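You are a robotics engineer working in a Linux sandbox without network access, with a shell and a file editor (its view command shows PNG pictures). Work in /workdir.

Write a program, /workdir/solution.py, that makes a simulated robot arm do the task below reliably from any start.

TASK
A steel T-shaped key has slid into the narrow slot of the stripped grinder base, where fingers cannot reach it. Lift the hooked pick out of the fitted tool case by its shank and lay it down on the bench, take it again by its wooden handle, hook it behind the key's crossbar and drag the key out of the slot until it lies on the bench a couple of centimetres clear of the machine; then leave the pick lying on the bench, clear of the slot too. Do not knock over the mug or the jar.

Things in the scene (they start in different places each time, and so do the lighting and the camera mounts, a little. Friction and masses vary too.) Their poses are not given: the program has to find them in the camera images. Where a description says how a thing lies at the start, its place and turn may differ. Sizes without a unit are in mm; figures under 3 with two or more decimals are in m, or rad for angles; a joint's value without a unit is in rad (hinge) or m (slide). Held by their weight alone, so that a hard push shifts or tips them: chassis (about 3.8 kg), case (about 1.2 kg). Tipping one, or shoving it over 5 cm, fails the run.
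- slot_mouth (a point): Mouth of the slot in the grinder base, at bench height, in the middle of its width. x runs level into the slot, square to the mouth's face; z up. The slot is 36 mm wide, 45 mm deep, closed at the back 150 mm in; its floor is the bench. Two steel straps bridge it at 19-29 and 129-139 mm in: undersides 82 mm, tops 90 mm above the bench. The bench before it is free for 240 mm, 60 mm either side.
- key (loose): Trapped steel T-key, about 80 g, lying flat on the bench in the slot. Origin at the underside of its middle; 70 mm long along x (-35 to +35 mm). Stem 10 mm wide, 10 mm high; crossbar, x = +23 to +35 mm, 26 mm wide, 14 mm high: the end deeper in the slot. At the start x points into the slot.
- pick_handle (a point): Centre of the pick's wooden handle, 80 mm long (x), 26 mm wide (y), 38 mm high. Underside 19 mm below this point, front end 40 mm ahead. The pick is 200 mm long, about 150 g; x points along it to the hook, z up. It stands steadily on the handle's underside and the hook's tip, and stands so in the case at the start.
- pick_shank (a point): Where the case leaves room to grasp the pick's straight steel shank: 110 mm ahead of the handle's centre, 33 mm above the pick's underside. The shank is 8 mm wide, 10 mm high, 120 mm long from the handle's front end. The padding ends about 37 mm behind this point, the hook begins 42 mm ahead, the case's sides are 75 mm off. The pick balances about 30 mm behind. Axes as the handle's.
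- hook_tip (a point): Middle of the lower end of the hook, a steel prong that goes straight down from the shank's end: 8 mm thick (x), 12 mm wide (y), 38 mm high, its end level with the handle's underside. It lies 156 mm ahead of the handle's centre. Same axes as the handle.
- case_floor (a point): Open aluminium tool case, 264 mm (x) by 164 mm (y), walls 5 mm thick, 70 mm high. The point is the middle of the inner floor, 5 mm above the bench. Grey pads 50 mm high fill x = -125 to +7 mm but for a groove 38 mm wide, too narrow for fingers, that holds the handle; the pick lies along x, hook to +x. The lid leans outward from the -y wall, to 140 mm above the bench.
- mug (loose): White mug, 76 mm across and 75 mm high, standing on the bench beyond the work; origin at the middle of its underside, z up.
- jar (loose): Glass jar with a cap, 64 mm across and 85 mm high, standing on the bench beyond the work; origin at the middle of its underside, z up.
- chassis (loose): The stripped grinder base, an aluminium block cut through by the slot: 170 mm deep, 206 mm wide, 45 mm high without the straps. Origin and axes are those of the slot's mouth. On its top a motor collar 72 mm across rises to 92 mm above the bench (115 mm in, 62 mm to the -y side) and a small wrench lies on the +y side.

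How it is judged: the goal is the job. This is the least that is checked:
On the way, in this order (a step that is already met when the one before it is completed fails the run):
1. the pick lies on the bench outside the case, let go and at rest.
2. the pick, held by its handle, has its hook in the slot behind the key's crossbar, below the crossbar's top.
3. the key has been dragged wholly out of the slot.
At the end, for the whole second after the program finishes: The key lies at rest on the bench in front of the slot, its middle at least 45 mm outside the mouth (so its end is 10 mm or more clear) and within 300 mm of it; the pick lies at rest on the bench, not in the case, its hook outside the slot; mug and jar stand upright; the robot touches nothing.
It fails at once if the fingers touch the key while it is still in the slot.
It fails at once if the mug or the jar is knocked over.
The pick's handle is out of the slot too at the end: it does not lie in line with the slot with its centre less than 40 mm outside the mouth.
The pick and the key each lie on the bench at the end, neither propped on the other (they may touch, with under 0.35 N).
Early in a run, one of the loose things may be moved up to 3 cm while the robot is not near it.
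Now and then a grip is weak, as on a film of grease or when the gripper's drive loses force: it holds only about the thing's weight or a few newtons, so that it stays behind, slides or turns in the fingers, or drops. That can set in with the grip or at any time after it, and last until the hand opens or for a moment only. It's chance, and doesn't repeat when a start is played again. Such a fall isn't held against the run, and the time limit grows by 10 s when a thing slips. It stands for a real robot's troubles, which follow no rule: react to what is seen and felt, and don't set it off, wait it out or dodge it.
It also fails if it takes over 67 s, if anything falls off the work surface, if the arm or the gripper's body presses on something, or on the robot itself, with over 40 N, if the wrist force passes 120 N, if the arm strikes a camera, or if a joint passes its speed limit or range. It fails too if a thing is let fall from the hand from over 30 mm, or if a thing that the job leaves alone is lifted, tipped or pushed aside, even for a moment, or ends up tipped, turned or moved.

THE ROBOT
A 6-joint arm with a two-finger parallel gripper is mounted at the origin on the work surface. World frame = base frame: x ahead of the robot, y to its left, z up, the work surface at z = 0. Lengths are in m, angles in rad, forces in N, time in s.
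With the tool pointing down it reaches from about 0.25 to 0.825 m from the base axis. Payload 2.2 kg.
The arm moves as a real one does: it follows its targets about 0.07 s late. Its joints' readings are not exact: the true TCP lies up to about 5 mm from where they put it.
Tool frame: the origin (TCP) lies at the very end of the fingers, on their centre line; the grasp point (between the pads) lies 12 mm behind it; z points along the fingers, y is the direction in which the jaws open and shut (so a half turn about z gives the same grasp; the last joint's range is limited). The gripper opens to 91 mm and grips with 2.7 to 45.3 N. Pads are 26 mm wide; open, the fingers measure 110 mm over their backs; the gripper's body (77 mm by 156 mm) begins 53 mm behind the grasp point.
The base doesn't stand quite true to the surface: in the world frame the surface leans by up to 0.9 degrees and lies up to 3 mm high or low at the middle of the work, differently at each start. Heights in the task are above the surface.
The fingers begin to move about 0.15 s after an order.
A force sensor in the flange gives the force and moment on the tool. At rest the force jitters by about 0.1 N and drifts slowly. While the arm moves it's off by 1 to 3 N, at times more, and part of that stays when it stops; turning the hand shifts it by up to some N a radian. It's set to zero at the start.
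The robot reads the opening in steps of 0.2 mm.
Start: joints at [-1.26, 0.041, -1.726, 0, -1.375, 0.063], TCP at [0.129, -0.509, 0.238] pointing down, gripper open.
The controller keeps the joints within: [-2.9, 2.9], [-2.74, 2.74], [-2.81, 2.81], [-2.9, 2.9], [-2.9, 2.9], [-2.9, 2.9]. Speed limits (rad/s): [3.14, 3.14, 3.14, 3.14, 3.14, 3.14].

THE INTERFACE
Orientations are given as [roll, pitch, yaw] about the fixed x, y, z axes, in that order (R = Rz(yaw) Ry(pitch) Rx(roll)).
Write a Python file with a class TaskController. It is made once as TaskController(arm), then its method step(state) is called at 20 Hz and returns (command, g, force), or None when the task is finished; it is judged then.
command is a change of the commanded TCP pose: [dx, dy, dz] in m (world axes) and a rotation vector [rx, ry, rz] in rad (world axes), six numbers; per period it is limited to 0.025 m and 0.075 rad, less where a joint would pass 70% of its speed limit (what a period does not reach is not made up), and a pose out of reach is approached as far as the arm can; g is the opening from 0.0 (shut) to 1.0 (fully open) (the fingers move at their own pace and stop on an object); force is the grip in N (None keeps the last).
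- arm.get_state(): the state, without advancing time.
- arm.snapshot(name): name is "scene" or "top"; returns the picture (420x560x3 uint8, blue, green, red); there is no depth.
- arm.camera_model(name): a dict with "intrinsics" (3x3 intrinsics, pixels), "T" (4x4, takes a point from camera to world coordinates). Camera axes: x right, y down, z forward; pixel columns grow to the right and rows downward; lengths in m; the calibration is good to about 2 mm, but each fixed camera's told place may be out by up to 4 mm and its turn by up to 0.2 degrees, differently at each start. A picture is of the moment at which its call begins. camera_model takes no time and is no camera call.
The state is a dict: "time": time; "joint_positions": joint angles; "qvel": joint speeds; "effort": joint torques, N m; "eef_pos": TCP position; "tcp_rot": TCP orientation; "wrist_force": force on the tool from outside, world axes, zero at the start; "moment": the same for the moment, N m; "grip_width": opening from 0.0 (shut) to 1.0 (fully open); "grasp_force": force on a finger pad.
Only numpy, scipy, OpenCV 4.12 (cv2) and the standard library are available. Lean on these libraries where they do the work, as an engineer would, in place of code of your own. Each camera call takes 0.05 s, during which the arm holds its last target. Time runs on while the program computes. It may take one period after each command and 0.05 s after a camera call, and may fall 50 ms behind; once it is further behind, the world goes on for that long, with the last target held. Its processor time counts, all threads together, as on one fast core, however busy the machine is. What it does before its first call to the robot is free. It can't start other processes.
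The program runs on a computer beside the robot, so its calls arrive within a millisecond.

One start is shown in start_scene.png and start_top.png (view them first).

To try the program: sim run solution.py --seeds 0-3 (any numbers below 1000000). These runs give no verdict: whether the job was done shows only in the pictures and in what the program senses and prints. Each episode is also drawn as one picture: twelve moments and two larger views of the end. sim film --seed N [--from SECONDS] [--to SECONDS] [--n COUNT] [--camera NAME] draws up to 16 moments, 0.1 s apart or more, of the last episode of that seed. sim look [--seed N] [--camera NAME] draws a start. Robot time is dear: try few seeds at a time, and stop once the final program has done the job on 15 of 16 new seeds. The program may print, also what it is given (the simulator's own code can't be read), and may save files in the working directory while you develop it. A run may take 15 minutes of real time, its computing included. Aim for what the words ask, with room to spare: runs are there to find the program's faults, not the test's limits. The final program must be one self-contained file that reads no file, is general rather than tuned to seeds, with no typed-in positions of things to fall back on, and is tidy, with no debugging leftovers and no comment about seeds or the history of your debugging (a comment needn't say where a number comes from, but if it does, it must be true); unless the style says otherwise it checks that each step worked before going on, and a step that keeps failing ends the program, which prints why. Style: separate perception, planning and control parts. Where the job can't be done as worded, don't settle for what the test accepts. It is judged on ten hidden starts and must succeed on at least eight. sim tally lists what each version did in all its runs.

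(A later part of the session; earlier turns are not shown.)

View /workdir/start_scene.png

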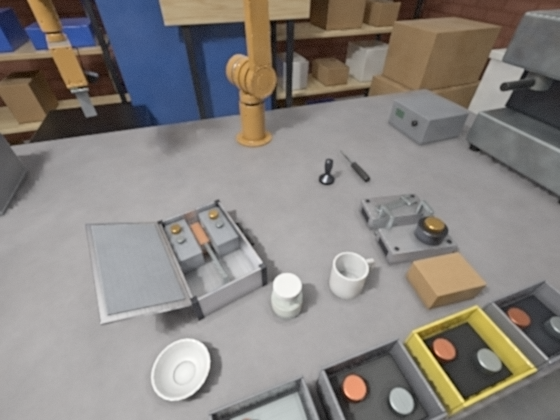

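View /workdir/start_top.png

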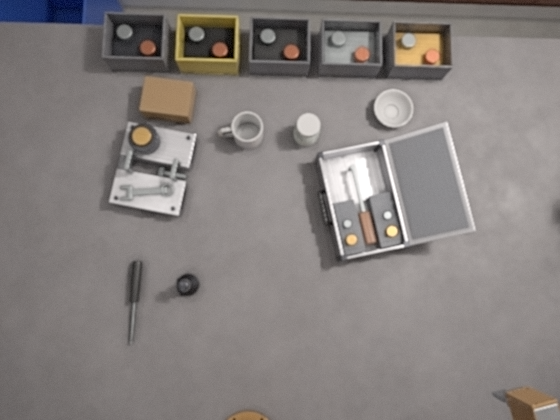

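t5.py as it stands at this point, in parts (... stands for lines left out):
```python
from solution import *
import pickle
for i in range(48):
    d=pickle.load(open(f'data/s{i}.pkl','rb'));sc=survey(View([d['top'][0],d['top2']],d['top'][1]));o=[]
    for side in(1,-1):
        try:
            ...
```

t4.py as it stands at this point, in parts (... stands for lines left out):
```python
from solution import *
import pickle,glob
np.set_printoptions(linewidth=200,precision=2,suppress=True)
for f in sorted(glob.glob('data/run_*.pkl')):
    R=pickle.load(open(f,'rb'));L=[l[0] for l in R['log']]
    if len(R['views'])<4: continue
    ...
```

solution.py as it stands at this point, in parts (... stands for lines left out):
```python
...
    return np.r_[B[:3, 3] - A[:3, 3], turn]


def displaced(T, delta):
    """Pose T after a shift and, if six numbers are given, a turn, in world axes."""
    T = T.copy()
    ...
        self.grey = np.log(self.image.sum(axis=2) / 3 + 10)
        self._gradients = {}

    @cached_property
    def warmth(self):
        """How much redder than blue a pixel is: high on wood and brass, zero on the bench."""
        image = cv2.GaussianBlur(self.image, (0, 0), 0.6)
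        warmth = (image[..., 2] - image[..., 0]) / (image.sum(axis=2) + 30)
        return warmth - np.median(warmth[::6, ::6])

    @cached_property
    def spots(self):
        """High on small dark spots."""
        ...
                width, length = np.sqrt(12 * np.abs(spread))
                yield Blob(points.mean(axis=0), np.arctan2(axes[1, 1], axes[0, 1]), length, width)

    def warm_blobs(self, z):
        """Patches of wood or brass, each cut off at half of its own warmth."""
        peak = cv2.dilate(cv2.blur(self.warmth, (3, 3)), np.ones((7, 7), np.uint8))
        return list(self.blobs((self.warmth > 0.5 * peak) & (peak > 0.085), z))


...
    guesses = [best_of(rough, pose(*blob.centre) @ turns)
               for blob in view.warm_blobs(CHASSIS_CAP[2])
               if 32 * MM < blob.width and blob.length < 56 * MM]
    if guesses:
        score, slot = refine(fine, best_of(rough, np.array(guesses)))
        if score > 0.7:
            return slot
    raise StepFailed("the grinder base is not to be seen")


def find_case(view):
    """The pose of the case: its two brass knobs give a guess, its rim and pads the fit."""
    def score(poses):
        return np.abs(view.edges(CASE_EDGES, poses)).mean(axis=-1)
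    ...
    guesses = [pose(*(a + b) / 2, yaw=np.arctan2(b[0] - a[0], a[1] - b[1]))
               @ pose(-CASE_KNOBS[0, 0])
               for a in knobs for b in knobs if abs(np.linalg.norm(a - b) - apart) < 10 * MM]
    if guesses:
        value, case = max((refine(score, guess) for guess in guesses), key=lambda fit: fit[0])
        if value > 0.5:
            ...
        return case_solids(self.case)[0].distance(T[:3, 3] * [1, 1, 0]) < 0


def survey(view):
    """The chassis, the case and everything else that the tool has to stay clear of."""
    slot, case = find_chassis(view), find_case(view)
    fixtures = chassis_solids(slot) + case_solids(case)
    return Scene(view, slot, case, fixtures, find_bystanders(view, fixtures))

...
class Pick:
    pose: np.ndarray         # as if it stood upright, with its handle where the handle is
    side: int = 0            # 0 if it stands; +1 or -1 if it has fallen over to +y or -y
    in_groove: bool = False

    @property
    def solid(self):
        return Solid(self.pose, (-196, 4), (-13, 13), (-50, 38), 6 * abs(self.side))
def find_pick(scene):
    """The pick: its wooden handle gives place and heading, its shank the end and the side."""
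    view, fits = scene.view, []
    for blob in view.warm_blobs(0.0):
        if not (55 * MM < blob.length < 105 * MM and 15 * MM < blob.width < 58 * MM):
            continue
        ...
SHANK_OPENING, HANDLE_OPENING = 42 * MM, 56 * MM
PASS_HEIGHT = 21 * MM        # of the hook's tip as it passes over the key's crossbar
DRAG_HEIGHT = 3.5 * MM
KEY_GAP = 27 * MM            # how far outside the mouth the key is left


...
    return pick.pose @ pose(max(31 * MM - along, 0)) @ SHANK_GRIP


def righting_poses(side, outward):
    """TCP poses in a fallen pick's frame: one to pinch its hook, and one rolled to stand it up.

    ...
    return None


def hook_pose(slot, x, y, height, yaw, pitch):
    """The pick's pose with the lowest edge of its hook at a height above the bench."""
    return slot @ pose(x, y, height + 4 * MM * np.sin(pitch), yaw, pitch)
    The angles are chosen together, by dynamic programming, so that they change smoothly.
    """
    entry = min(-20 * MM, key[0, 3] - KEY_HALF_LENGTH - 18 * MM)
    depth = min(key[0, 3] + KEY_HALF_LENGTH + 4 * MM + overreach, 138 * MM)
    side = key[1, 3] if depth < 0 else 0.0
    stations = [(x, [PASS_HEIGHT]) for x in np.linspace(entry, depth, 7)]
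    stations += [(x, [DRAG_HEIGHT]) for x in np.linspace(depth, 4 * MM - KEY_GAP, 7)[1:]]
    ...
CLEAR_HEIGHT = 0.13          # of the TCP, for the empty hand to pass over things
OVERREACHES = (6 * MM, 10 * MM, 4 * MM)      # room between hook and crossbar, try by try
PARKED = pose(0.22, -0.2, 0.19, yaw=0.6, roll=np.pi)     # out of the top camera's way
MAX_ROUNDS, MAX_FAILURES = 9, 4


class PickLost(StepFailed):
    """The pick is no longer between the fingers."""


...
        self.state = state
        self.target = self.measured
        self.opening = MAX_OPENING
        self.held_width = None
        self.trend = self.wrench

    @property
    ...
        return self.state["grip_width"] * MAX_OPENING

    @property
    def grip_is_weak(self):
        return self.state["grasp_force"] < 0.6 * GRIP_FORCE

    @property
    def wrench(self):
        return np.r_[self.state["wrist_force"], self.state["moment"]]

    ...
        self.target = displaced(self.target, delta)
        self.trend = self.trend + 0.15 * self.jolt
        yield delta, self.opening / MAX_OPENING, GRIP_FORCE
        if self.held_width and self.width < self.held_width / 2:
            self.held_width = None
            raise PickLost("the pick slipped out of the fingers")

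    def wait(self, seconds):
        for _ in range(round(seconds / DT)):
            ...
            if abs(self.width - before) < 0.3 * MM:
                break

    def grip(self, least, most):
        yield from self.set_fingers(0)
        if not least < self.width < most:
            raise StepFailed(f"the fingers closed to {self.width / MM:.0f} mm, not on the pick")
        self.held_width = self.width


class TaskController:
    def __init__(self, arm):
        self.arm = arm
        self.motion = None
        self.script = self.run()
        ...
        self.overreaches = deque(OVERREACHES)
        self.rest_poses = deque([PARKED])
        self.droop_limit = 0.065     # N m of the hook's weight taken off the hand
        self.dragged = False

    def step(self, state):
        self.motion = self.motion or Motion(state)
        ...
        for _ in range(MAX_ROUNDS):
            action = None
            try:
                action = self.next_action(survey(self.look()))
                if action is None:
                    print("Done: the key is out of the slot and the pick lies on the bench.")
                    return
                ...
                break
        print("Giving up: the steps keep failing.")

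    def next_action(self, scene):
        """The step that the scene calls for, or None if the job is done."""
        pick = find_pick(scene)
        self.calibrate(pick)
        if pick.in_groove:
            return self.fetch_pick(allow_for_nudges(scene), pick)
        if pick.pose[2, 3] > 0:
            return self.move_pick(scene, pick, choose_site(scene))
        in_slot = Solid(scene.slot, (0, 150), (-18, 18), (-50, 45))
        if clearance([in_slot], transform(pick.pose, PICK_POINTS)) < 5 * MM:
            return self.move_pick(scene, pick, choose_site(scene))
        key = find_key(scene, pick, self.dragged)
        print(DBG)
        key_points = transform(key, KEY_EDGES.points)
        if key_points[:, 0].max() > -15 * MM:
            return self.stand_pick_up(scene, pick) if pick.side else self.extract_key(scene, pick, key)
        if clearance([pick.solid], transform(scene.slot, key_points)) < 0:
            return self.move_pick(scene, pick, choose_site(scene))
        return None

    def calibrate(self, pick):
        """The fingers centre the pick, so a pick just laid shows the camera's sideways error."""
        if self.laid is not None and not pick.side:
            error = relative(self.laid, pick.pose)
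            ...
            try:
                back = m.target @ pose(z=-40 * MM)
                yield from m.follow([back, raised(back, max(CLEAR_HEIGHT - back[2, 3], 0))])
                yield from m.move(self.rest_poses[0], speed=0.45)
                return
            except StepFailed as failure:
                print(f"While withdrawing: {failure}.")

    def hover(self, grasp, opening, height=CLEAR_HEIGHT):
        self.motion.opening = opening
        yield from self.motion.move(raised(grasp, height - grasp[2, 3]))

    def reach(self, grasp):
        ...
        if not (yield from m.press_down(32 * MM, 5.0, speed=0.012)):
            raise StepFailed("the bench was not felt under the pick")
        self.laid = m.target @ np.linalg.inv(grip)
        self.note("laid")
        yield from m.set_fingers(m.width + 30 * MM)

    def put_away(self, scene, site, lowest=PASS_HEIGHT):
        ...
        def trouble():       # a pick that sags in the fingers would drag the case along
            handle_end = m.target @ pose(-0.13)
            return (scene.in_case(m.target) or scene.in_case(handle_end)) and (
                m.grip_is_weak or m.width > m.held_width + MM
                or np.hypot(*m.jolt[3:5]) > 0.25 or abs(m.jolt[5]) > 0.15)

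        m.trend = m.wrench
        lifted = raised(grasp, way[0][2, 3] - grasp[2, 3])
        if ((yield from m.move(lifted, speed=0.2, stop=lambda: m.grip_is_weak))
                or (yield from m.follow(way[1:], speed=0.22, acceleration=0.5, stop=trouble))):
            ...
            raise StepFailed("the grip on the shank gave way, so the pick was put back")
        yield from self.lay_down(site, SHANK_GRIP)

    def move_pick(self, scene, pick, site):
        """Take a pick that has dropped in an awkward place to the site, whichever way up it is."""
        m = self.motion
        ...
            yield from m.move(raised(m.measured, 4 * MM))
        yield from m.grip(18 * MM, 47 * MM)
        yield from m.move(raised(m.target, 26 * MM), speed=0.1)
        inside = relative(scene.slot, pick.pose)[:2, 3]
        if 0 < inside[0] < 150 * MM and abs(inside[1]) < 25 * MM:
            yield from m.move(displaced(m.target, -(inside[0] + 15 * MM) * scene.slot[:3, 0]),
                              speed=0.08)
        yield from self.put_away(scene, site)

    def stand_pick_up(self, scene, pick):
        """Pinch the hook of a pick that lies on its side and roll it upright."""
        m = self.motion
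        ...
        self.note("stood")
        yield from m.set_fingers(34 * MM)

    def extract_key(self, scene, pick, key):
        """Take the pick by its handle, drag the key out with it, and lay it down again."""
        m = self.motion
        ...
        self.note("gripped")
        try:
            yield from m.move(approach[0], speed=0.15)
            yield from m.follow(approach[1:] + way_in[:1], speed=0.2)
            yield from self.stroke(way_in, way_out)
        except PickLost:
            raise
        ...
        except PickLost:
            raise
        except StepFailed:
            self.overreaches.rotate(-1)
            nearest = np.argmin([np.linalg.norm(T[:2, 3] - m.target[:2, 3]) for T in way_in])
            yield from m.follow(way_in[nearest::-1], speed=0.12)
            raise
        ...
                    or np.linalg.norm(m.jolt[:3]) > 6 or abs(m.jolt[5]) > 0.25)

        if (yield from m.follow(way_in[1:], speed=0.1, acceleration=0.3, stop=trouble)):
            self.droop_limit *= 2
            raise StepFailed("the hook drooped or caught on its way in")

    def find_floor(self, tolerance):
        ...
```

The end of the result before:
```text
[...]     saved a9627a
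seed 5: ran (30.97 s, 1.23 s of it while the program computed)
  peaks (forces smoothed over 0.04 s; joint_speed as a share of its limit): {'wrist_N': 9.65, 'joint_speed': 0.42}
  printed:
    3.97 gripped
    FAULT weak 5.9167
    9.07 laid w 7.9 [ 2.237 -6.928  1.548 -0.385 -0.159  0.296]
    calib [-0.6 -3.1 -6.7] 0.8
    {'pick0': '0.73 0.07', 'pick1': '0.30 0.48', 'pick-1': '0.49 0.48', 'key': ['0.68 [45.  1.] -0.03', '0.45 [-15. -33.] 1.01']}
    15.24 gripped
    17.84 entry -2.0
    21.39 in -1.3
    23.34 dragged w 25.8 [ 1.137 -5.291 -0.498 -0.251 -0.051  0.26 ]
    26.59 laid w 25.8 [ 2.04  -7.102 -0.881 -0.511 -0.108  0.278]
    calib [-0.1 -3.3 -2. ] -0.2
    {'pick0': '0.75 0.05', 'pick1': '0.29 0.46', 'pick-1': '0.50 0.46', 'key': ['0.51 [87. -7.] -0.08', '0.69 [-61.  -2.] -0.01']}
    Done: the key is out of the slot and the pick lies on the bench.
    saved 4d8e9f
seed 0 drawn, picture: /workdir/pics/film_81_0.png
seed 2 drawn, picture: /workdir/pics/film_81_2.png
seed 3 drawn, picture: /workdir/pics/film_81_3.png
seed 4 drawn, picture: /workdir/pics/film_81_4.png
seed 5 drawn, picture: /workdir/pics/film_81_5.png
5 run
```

```bash
cd /workdir; python3 show.py 93bf15 22 40; python3 - <<'E'
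import pickle,numpy as np,cv2
R=pickle.load(open('data/run_4a788e.pkl','rb'));print([(round(s['time'],2),round(s['grasp_force'])) for s,T in R['log'] if 3.4<s['time']<4.3])
E
```

View /workdir/a.png

View /workdir/pics/film_81_4.png

View /workdir/pics/film_81_2.png

```text
[(3.42, 0), (3.47, 0), (3.52, 1), (3.57, 45), (3.62, 45), (3.67, 45), (3.72, 14), (3.77, 5), (3.82, 4), (3.87, 4), (3.92, 4), (3.97, 4), (4.12, 4), (4.17, 45), (4.22, 3), (4.27, 45)]
```

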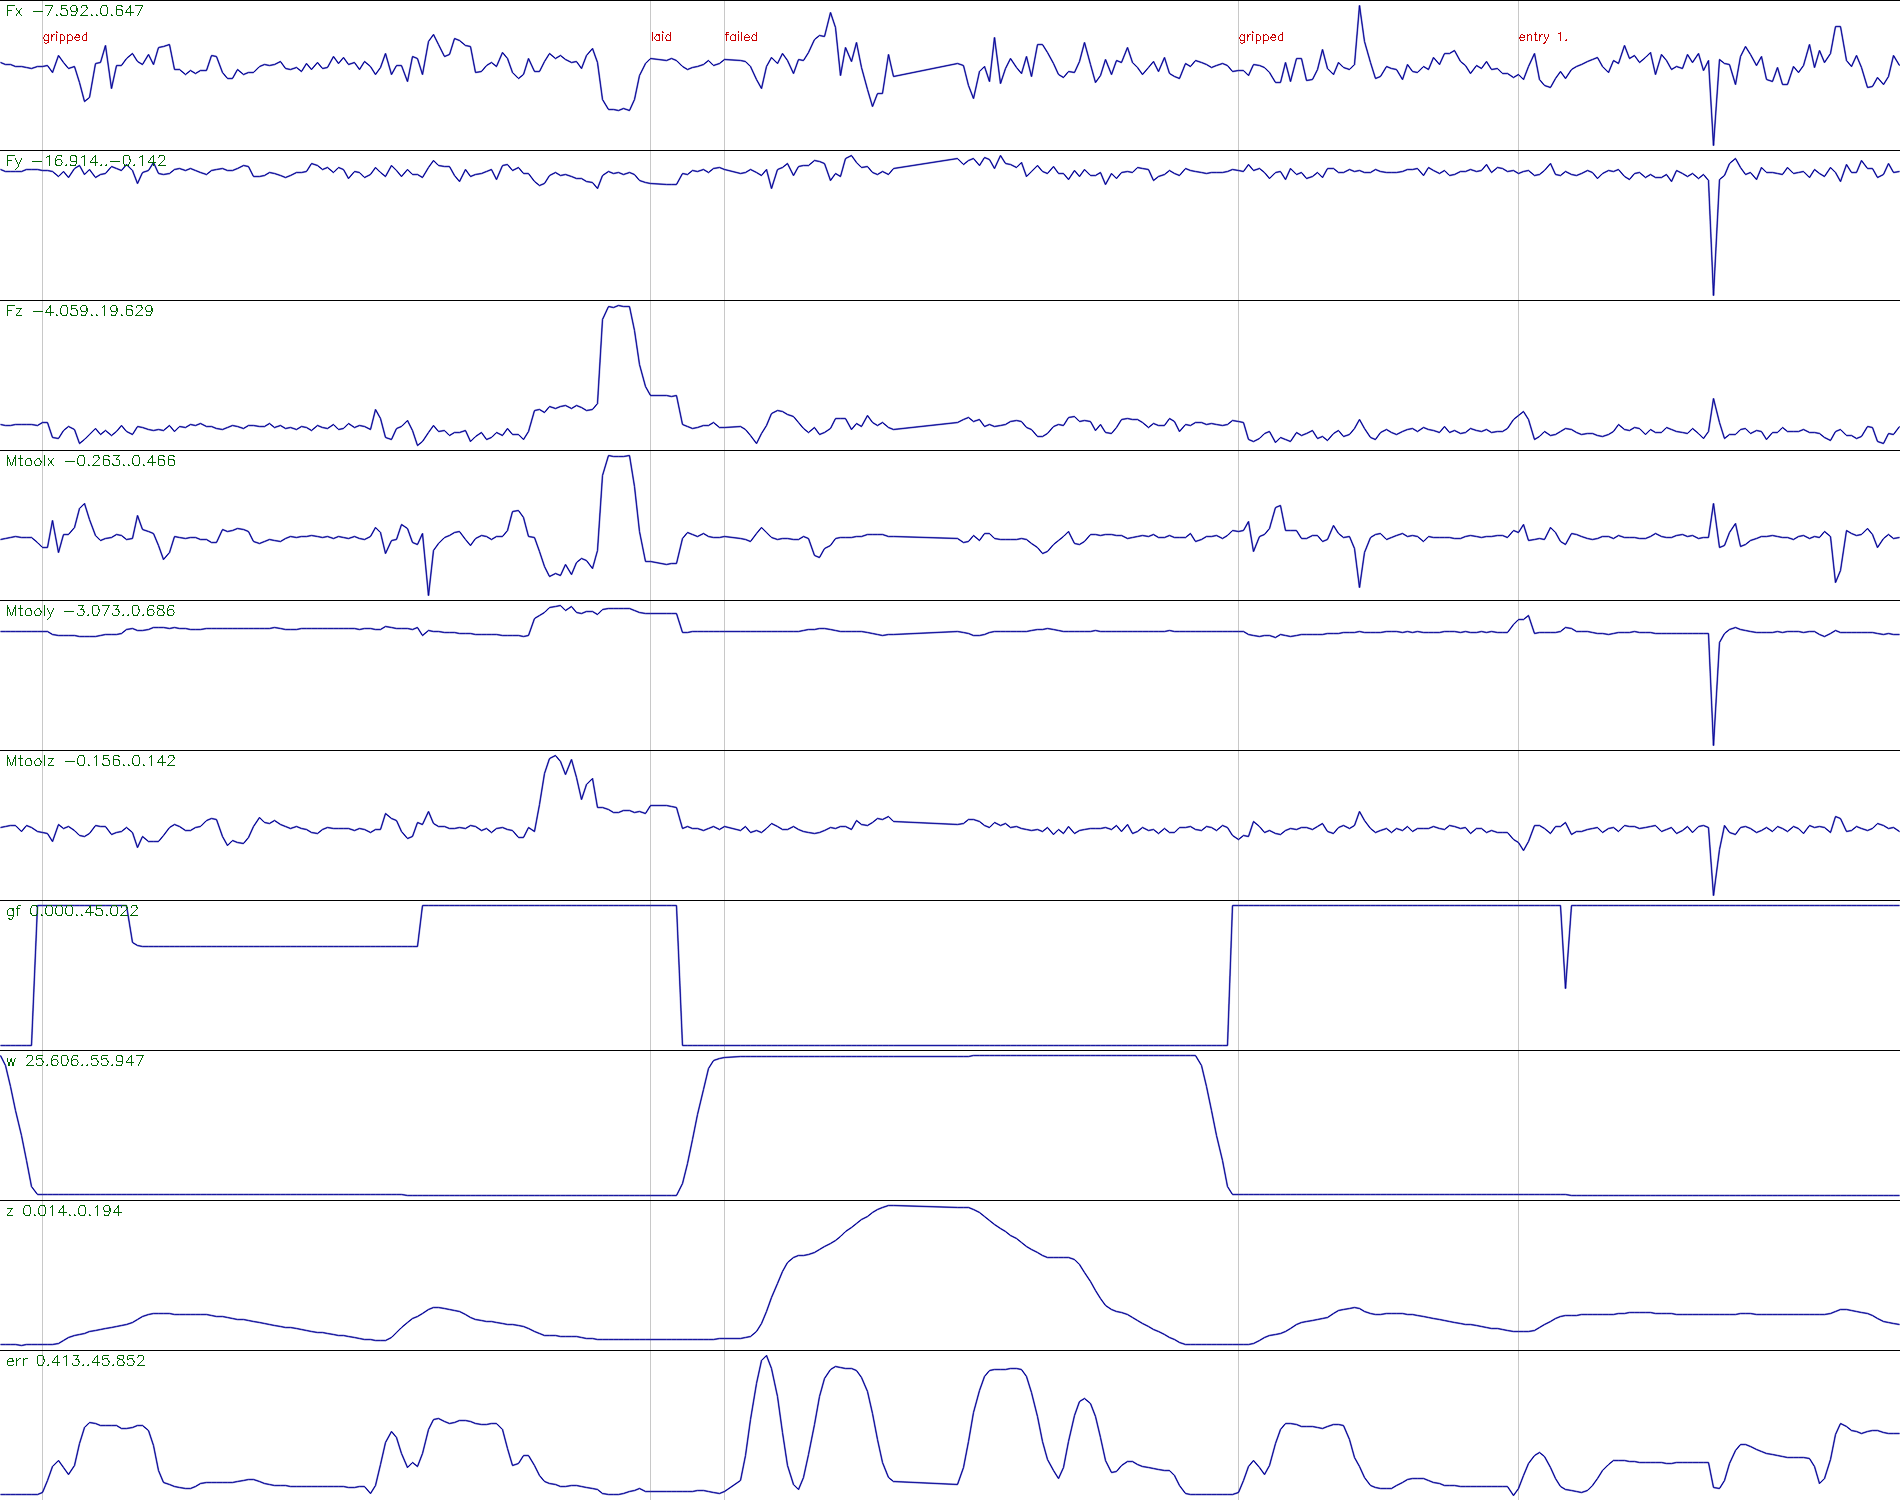

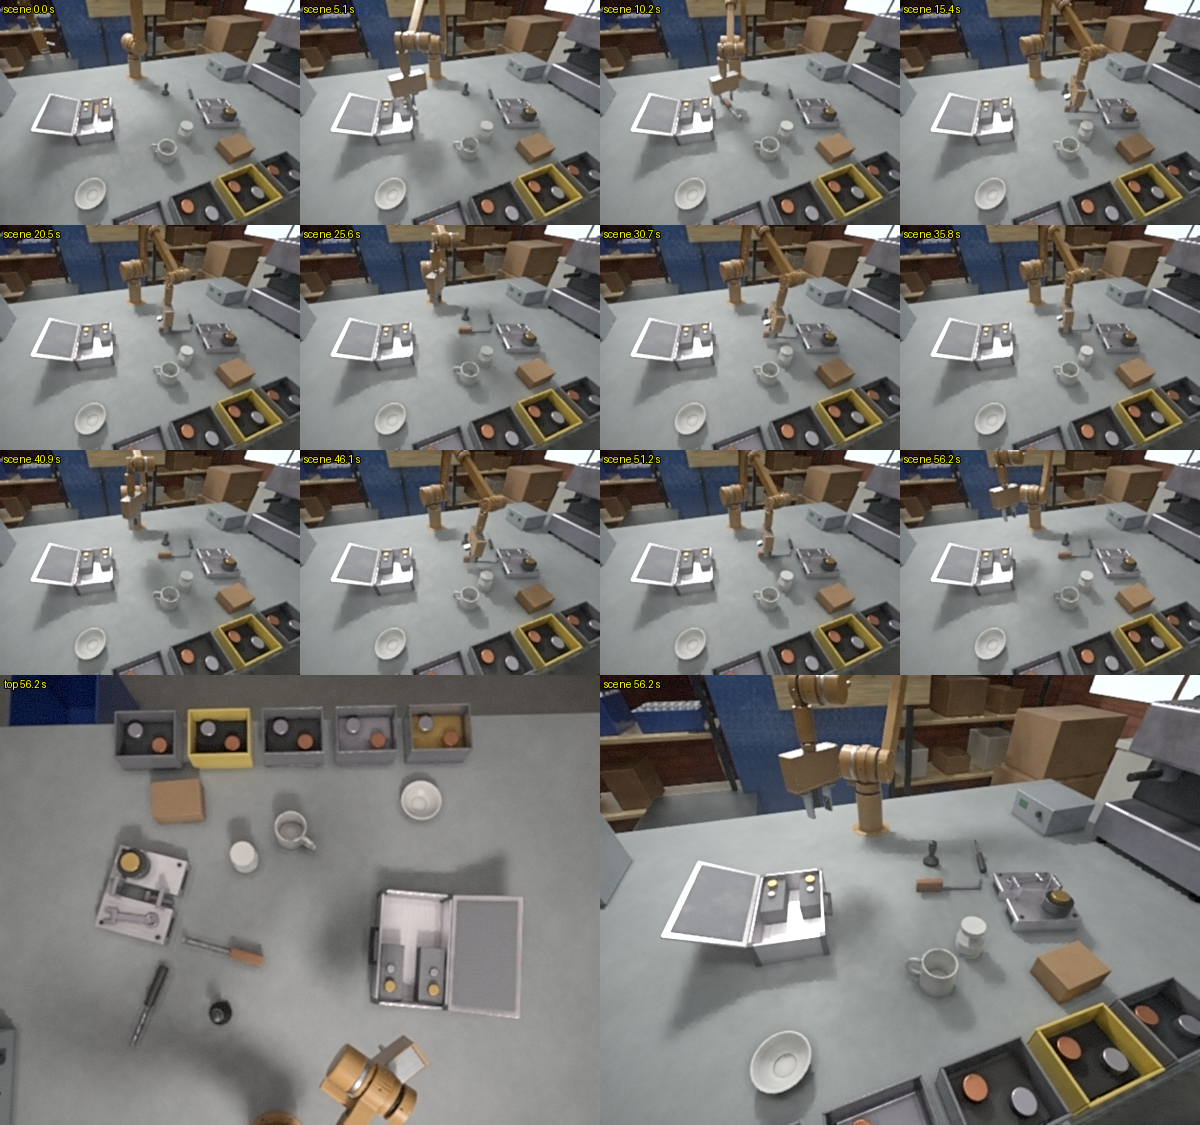

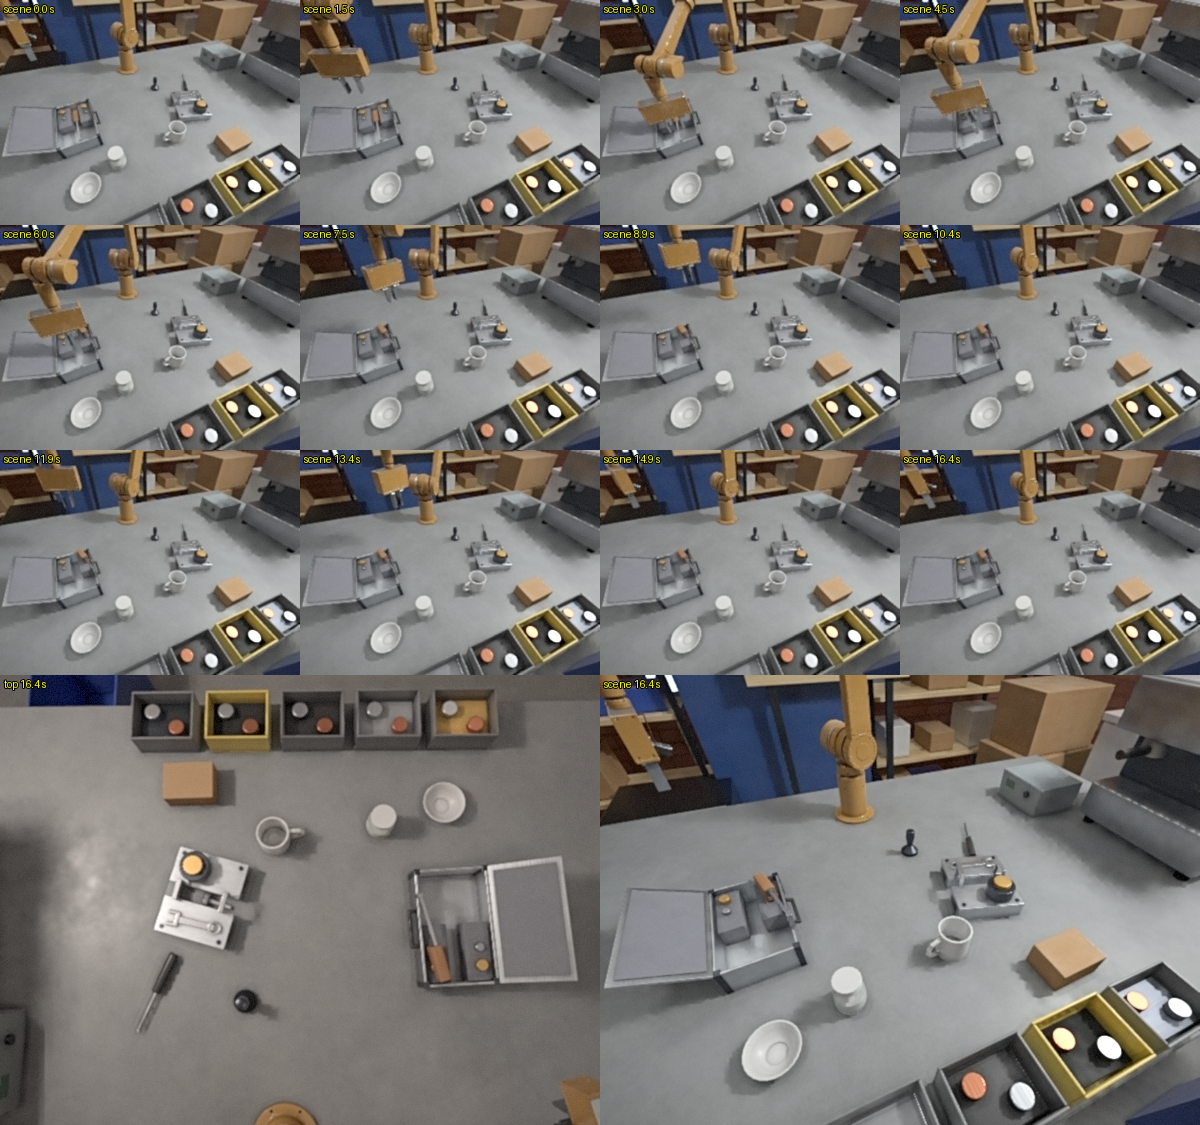

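```bash
cd /workdir; python3 - <<'E'
def rep(a,b):
    global s
    assert s.count(a)==1,(s.count(a),a); s=s.replace(a,b)
s=open('p1.py').read()
rep('''def find_case(view):
    """The pose of the case: its two brass knobs give a guess, its rim and pads the fit."""''','''def find_case(view, last=None):
    """The case's pose: its brass knobs or its last pose give a guess, its rim and pads the fit."""''')
rep('''    if guesses:
        value, case''','''    if last is not None:
        x, y, yaw = np.meshgrid(*2 * [np.arange(-24, 25, 4) * MM], np.linspace(-0.12, 0.12, 7))
        guesses.append(best_of(score, last @ flat_poses(x, y, yaw)))
    if guesses:
        value, case''')
rep("def survey(view):","def survey(view, last_case=None):")
rep("find_chassis(view), find_case(view)","find_chassis(view), find_case(view, last_case)")
rep('''    def warm_blobs(self, z):
        """Patches of wood or brass, each cut off at half of its own warmth."""
        peak = cv2.dilate(cv2.blur(self.warmth, (3, 3)), np.ones((7, 7), np.uint8))
        return list(self.blobs((self.warmth > 0.5 * peak) & (peak > 0.085), z))''','''    def warm_blobs(self, z, without_brass=False):
        """Patches of wood or brass, each cut off at half of its own warmth."""
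        red, yellow = self.tints
        warmth = red + yellow
        peak = cv2.dilate(cv2.blur(warmth, (3, 3)), np.ones((7, 7), np.uint8))
        mask = (warmth > 0.5 * peak) & (peak > 0.085)
        if without_brass:
            mask &= ~ndimage.binary_dilation(yellow - red > 0.03)
        return list(self.blobs(mask, z))''')
a=s.index("    def warmth(self):");b=s.index("    @cached_property\n    def spots")
s=s[:a]+'''    def tints(self):
        """Red less green, and green less blue: both zero on the bench, whatever the light."""
        image = cv2.GaussianBlur(self.image, (0, 0), 0.6)
        blue, green, red = np.moveaxis(image, 2, 0) / (image.sum(axis=2) + 30)
        return [tint - np.median(tint[::6, ::6]) for tint in (red - green, green - blue)]

'''+s[b:]
rep("view.warm_blobs(0.0):","view.warm_blobs(0.0, without_brass=True):")
rep('''    in_groove: bool = False
''','''    in_groove: bool = False
    upside_down: bool = False    # from above this looks the same as standing
''')
open('p1.py','w').write(s)

s=open('p2.py').read()
a=s.index("def righting_poses");b=s.index("def hook_pose")
s=s[:a]+'''def righting_poses(pick, outward):
    """TCP poses in a fallen pick's frame: one to pinch its hook, one a quarter roll further.

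    The jaws close along the pick, so the hand can lean either way about it. It leans far
    only towards outward (+1 or -1: the side away from the base), where the wrist has room.
    """
    side = -outward if pick.upside_down else pick.side
    lean = np.radians(58 if side == outward else 26)
    from_tip = 25 * MM - 13 * MM * np.cos(lean) - 9 * MM * np.tan(lean)
    pinch = pose(0, side * (from_tip - 19 * MM), 13 * MM * np.sin(lean), pitch=0.05)
    if pick.upside_down:
        pinch = pose(z=24 * MM)
    rolled = pose(z=12 * MM, pitch=-0.015) @ pose(roll=side * np.radians(85))
    hand = pose(roll=-side * lean) @ pose(yaw=outward * np.pi / 2, roll=np.pi)
    return pinch @ hand, rolled @ hand


def righting_points(pick, outward):
    """Points on the hand and the wrist at both ends of the roll."""
    hand = np.vstack([hand_points(np.eye(4), SHANK_OPENING),
                      grid((-28, 28), (-78, 78), (-125, -125), 40),
                      grid((-28, 28), (0, 0), (-240, -150), 56),
                      grid((-50, 50), (-110, 110), (-270, -270), 100)])
    return np.vstack([transform(T, hand) for T in righting_poses(pick, outward)])


def plan_righting(scene, pick):
    """The TCP's two poses to roll a fallen pick where it is, or None if there is no room."""
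    reach = np.linalg.norm(pick.pose[:2, 3])
    for outward in -1, 1:
        points = transform(pick.pose, righting_points(pick, outward))
        if (reach > 0.365 and outward * pick.pose[:2, 1] @ pick.pose[:2, 3] > -0.35 * reach
                and clearance(scene.solids, points) > 6 * MM):
            return [pick.pose @ T for T in righting_poses(pick, outward)]
    return None


'''+s[b:]
rep('''    depth = min(key[0, 3] + KEY_HALF_LENGTH + 4 * MM + overreach, 138 * MM)
''','''    behind = key[0, 3] + KEY_HALF_LENGTH + 4 * MM
    if behind > DEEPEST:
        raise StepFailed("the key is too deep in the slot for the hook to get behind it")
    depth = min(behind + overreach, DEEPEST)
''')
rep("KEY_GAP = 27 * MM ","DEEPEST = 139 * MM           # for the hook, with the fingers still outside the mouth\nKEY_GAP = 27 * MM ")
rep('''    @property
    def grip_is_weak(self):
        return self.state["grasp_force"] < 0.6 * GRIP_FORCE

''','')
rep('''        self.held_width = None
        self.trend''','''        self.held_width = None       # the opening with the pick in the fingers
        self.held_force = 0.0
        self.slipped = False         # whether the grip has given way, however briefly
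        self.trend''')
rep('''        if self.held_width and self.width < self.held_width / 2:
            self.held_width = None
            raise PickLost("the pick slipped out of the fingers")
''','''        if self.held_width:
            self.slipped |= self.state["grasp_force"] < self.held_force - 3
            if self.width < self.held_width / 2:
                self.held_width = None
                raise PickLost("the pick slipped out of the fingers")

    def resync(self, state):
        """At rest: take up any part of the commands that the arm's speed limits cut off."""
        self.state = state
        error = difference(self.target, self.measured)
        if np.linalg.norm(error[:3]) > 3.5 * MM or np.linalg.norm(error[3:]) > 0.012:
            print("RESYNC", error.round(4))
            self.target = self.measured
''')
rep('''    def grip(self, least, most):
        yield from self.set_fingers(0)
        if not least < self.width < most:
            raise StepFailed(f"the fingers closed to {self.width / MM:.0f} mm, not on the pick")
        self.held_width = self.width
''','''    def grip(self, least, most):
        """Close on a part of the pick that is between two widths."""
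        yield from self.set_fingers(0)
        if self.width < least / 2:
            raise PickLost("the fingers closed on nothing")
        if not least < self.width < most:
            raise StepFailed(f"the fingers closed to {self.width / MM:.0f} mm, not as expected")
        self.held_width, self.held_force = self.width, self.state["grasp_force"]
        self.slipped = self.held_force < 0.8 * GRIP_FORCE
''')
rep('"""The pick is no longer between','"""The pick is not between')
s=s.replace("m.grip_is_weak","m.slipped")
rep('''                action = self.next_action(survey(self.look()))
''','''                scene = survey(self.look(), self.case)
                self.case = scene.case
                action = self.next_action(scene)
                self.motion.resync(self.arm.get_state())
''')
rep('''        self.dragged = False
''','''        self.case = None             # where the case was last seen
        self.standing = None         # where the pick is known to stand the right way up
        self.upside_down = False
        self.dragged = False
''')
a=s.index("    def next_action");b=s.index("    def calibrate")
s=s[:a]+'''    def next_action(self, scene):
        """The step that the scene calls for, or None if the job is done."""
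        pick = find_pick(scene)
        self.calibrate(pick)
        pick.upside_down = self.upside_down = self.upside_down and not pick.side
        if pick.in_groove:
            return self.fetch_pick(allow_for_nudges(scene), pick)
        if pick.pose[2, 3] > 0 or scene.in_slot(transform(pick.pose, PICK_POINTS)):
            return self.move_pick(scene, pick, choose_site(scene))
        key = find_key(scene, pick, self.dragged)
        print(DBG)
        key_points = transform(key, KEY_EDGES.points)
        if key_points[:, 0].max() < -15 * MM:
            apart = clearance([pick.solid], transform(scene.slot, key_points)) > 0
            return None if apart else self.move_pick(scene, pick, choose_site(scene))
        if pick.side or pick.upside_down:
            return self.roll_pick(scene, pick)
        if self.standing is None or not is_near(self.standing, pick.pose):
            return self.examine_pick(scene, pick)
        return self.extract_key(scene, pick, key)

'''+s[b:]
rep("        self.note(\"laid\")\n","        self.standing = site\n        self.note(\"laid\")\n")
rep('''    def move_pick(self''','''    def examine_pick(self, scene, pick):
        """Feel for a dropped pick's shank: if it is there the pick stands, else it is upside down."""
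        m = self.motion
        grasp, site = self.target(pick.pose @ SHANK_GRIP), choose_site(scene)
        way = plan_carry(scene.solids, pick.pose, raised(site, 15 * MM), BY_SHANK, 15 * MM)
        yield from self.hover(grasp, SHANK_OPENING)
        if (yield from self.reach(grasp)):
            yield from m.move(raised(grasp, CLEAR_HEIGHT))
            yield from self.move_pick(scene, pick, site)
            return
        try:
            yield from m.grip(6 * MM, 14 * MM)
        except PickLost:
            print("The pick lies upside down.")
            pick.upside_down = self.upside_down = True
            yield from m.move(raised(grasp, 0.09))
            yield from self.roll_pick(scene, pick)
            return
        yield from m.follow([self.target(T @ SHANK_GRIP) for T in way], speed=0.22)
        yield from self.lay_down(site, SHANK_GRIP)

    def move_pick(self''')
rep('''        inside = relative(scene.slot, pick.pose)[:2, 3]
        if 0 < inside[0] < 150 * MM and abs(inside[1]) < 25 * MM:
            yield from m.move(displaced(m.target, -(inside[0] + 15 * MM) * scene.slot[:3, 0]),
                              speed=0.08)
        yield from self.put_away(scene, site)
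''','''        if scene.in_slot(pick.pose[None, :3, 3]):
            depth = relative(scene.slot, pick.pose)[0, 3] + 15 * MM
            yield from m.move(displaced(m.target, -depth * scene.slot[:3, 0]), speed=0.08)
        yield from self.put_away(scene, site)
        self.standing = None
''')
a=s.index("    def stand_pick_up");b=s.index("    def extract_key")
s=s[:a]+'''    def roll_pick(self, scene, pick):
        """Pinch a fallen pick's hook and roll it a quarter turn towards standing."""
        m = self.motion
        poses = plan_righting(scene, pick)
        if poses is None:
            points = np.vstack([SITE_POINTS, righting_points(pick, -1)])
            yield from self.move_pick(scene, pick, choose_site(scene, points, nearest=0.38))
            return
        pinch, rolled = map(self.target, poses)
        self.upside_down = False
        yield from self.hover(pinch, 34 * MM, speed=0.33)
        if pick.upside_down:
            if (yield from self.reach(pinch)):
                raise StepFailed("the fingers came down on something beside the hook")
        else:
            yield from m.move(raised(pinch, 11 * MM), speed=0.15)
            if not (yield from m.press_down(22 * MM, 3.0, speed=0.015)):
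                raise StepFailed("the bench was not felt beside the hook")
        yield from m.grip(6 * MM, 13 * MM)
        self.note("pinched")
        yield from m.follow([raised(m.target, 18 * MM), raised(rolled, 16 * MM)], speed=0.3)
        if not (yield from m.press_down(32 * MM, 3.0, speed=0.018)):
            raise StepFailed("the bench was not felt under the pick")
        self.standing = pick.pose if pick.side else None
        yield from m.set_fingers(34 * MM)

'''+s[b:]
rep('''    def hover(self, grasp, opening, height=CLEAR_HEIGHT):
        self.motion.opening = opening
        yield from self.motion.move(raised(grasp, height - grasp[2, 3]))''','''    def hover(self, grasp, opening, height=CLEAR_HEIGHT, speed=0.4):
        self.motion.opening = opening
        yield from self.motion.move(raised(grasp, height - grasp[2, 3]), speed=speed)''')
rep('''                yield from m.move(self.rest_poses[0], speed=0.45)''','''                upright = m.target[2, 2] < -0.98
                yield from m.move(self.rest_poses[0], speed=0.45 if upright else 0.3)''')
rep('''            yield from m.follow(approach[1:] + way_in[:1], speed=0.2)
''','''            if (yield from m.follow(approach[1:] + way_in[:1], speed=0.2, stop=lambda: m.slipped)):
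                raise StepFailed("the grip on the handle gave way")
''')
rep('''            self.droop_limit *= 2
            raise StepFailed("the hook drooped or caught on its way in")''','''            if m.slipped:
                raise StepFailed("the grip on the handle gave way")
            self.droop_limit *= 2
            raise StepFailed("the hook drooped or caught on its way in")''')
rep("            self.overreaches.rotate(-1)\n","            self.overreaches.rotate(0 if m.slipped else -1)\n")
rep("MAX_ROUNDS, MAX_FAILURES = 9, 4","MAX_ROUNDS, MAX_FAILURES = 10, 5")
open('p2.py','w').write(s)
s=open('p1.py').read()
rep('''< 0


def survey''','''< 0

    def in_slot(self, points):
        return clearance([Solid(self.slot, (0, 150), (-18, 18), (-50, 45))], points) < 5 * MM


def survey''')
rep('''def displaced(''','''def is_near(A, B):
    delta = difference(A, B)
    return np.linalg.norm(delta[:3]) < 30 * MM and np.linalg.norm(delta[3:]) < 0.3


def displaced(''')
open('p1.py','w').write(s)
E
cat p1.py p2.py > solution.py
cat > t6.py <<'E'
from solution import *
import pickle,glob
n=0
for i in range(48):
    d=pickle.load(open(f'data/s{i}.pkl','rb'));sc=survey(View([d['top'][0],d['top2']],d['top'][1]));p=find_pick(sc);n+=p.in_groove
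    print(int(relative(sc.case,p.pose)[0,3]*1e3-156),end=' ')
print(n)
for f in sorted(glob.glob('data/run_*.pkl')):
    R=pickle.load(open(f,'rb'));c=None;o=[]
    for v in R['views']:
        if abs(v[4][2,3]-.165)<.02: continue
        sc=survey(View([v[2]],v[3]),c);c=sc.case;DBG.clear()
        try:p=find_pick(sc);o.append((p.side,int(p.in_groove),round(p.pose[2,3],3).item(),DBG.get('pick%d'%p.side)))
        except StepFailed as e:o.append(str(e))
    print(f[9:15],o)
    G=np.array([s['grasp_force'] for s,_ in R['log']]);print('   gf',np.unique(G[G>30].round()))
E
OMP_NUM_THREADS=1 python3 t6.py
```

```text
-66 -74 -66 -66 -72 -67 -74 -66 -68 -69 -69 -71 -68 -67 -68 -69 -67 -71 -71 -69 -68 -68 -68 -68 -70 -64 -72 -68 -71 -66 -68 -73 -68 -67 -66 -73 -66 -66 -69 -67 -68 -66 -70 -73 -66 -70 -74 -69 48
11a640 [(0, 1, 0.005, None), (0, 0, 0.0, '0.88 0.05'), (0, 0, 0.0, '0.77 0.06')]
   gf [45.]
32029c [(0, 1, 0.005, None), (0, 0, 0.055, '0.67 0.19'), (1, 0, 0.055, '0.57 0.13'), (0, 0, 0.055, '0.66 0.19')]
   gf [45.]
4a788e [(0, 1, 0.005, None), (0, 1, 0.005, None), (0, 0, 0.0, '0.75 0.06'), (0, 0, 0.0, '0.80 0.08')]
   gf [45.]
4d8e9f [(0, 1, 0.005, None), (0, 0, 0.0, '0.73 0.07'), (0, 0, 0.0, '0.75 0.05')]
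   gf [45.]
713cc4 [(0, 1, 0.005, None), (0, 0, 0.0, '0.72 0.02')]
   gf [45.]
81704b [(0, 1, 0.005, '0.38 0.79'), (0, 0, 0.0, '0.64 0.10')]
   gf [45.]
938866 [(0, 1, 0.005, '0.35 0.04'), (0, 0, 0.0, '0.62 0.05'), (0, 0, 0.0, '0.77 0.02')]
   gf [45.]
93bf15 [(0, 1, 0.005, '0.11 0.64'), (0, 1, 0.005, '0.33 0.34'), (0, 0, 0.0, '0.77 0.08'), (0, 0, 0.0, '0.77 0.07'), (0, 0, 0.0, '0.77 0.10')]
   gf [32. 33. 45.]
a9627a [(0, 1, 0.005, None), (0, 0, 0.0, '0.74 0.09'), (0, 0, 0.0, '0.58 0.02'), (0, 0, 0.0, '0.55 0.02')]
   gf [45.]
b3d52d [(0, 1, 0.005, None), (0, 0, 0.0, '0.78 0.04')]
   gf [44. 45.]
b88010 [(0, 1, 0.005, None), (0, 0, 0.0, '0.71 0.11'), (0, 0, 0.0, '0.69 0.09'), (0, 0, 0.0, '0.72 0.09')]
   gf [44. 45.]
c2be78 [(0, 1, 0.005, None), (0, 0, 0.0, '0.50 0.03'), (0, 0, 0.0, '0.52 0.03')]
   gf [44. 45.]
```

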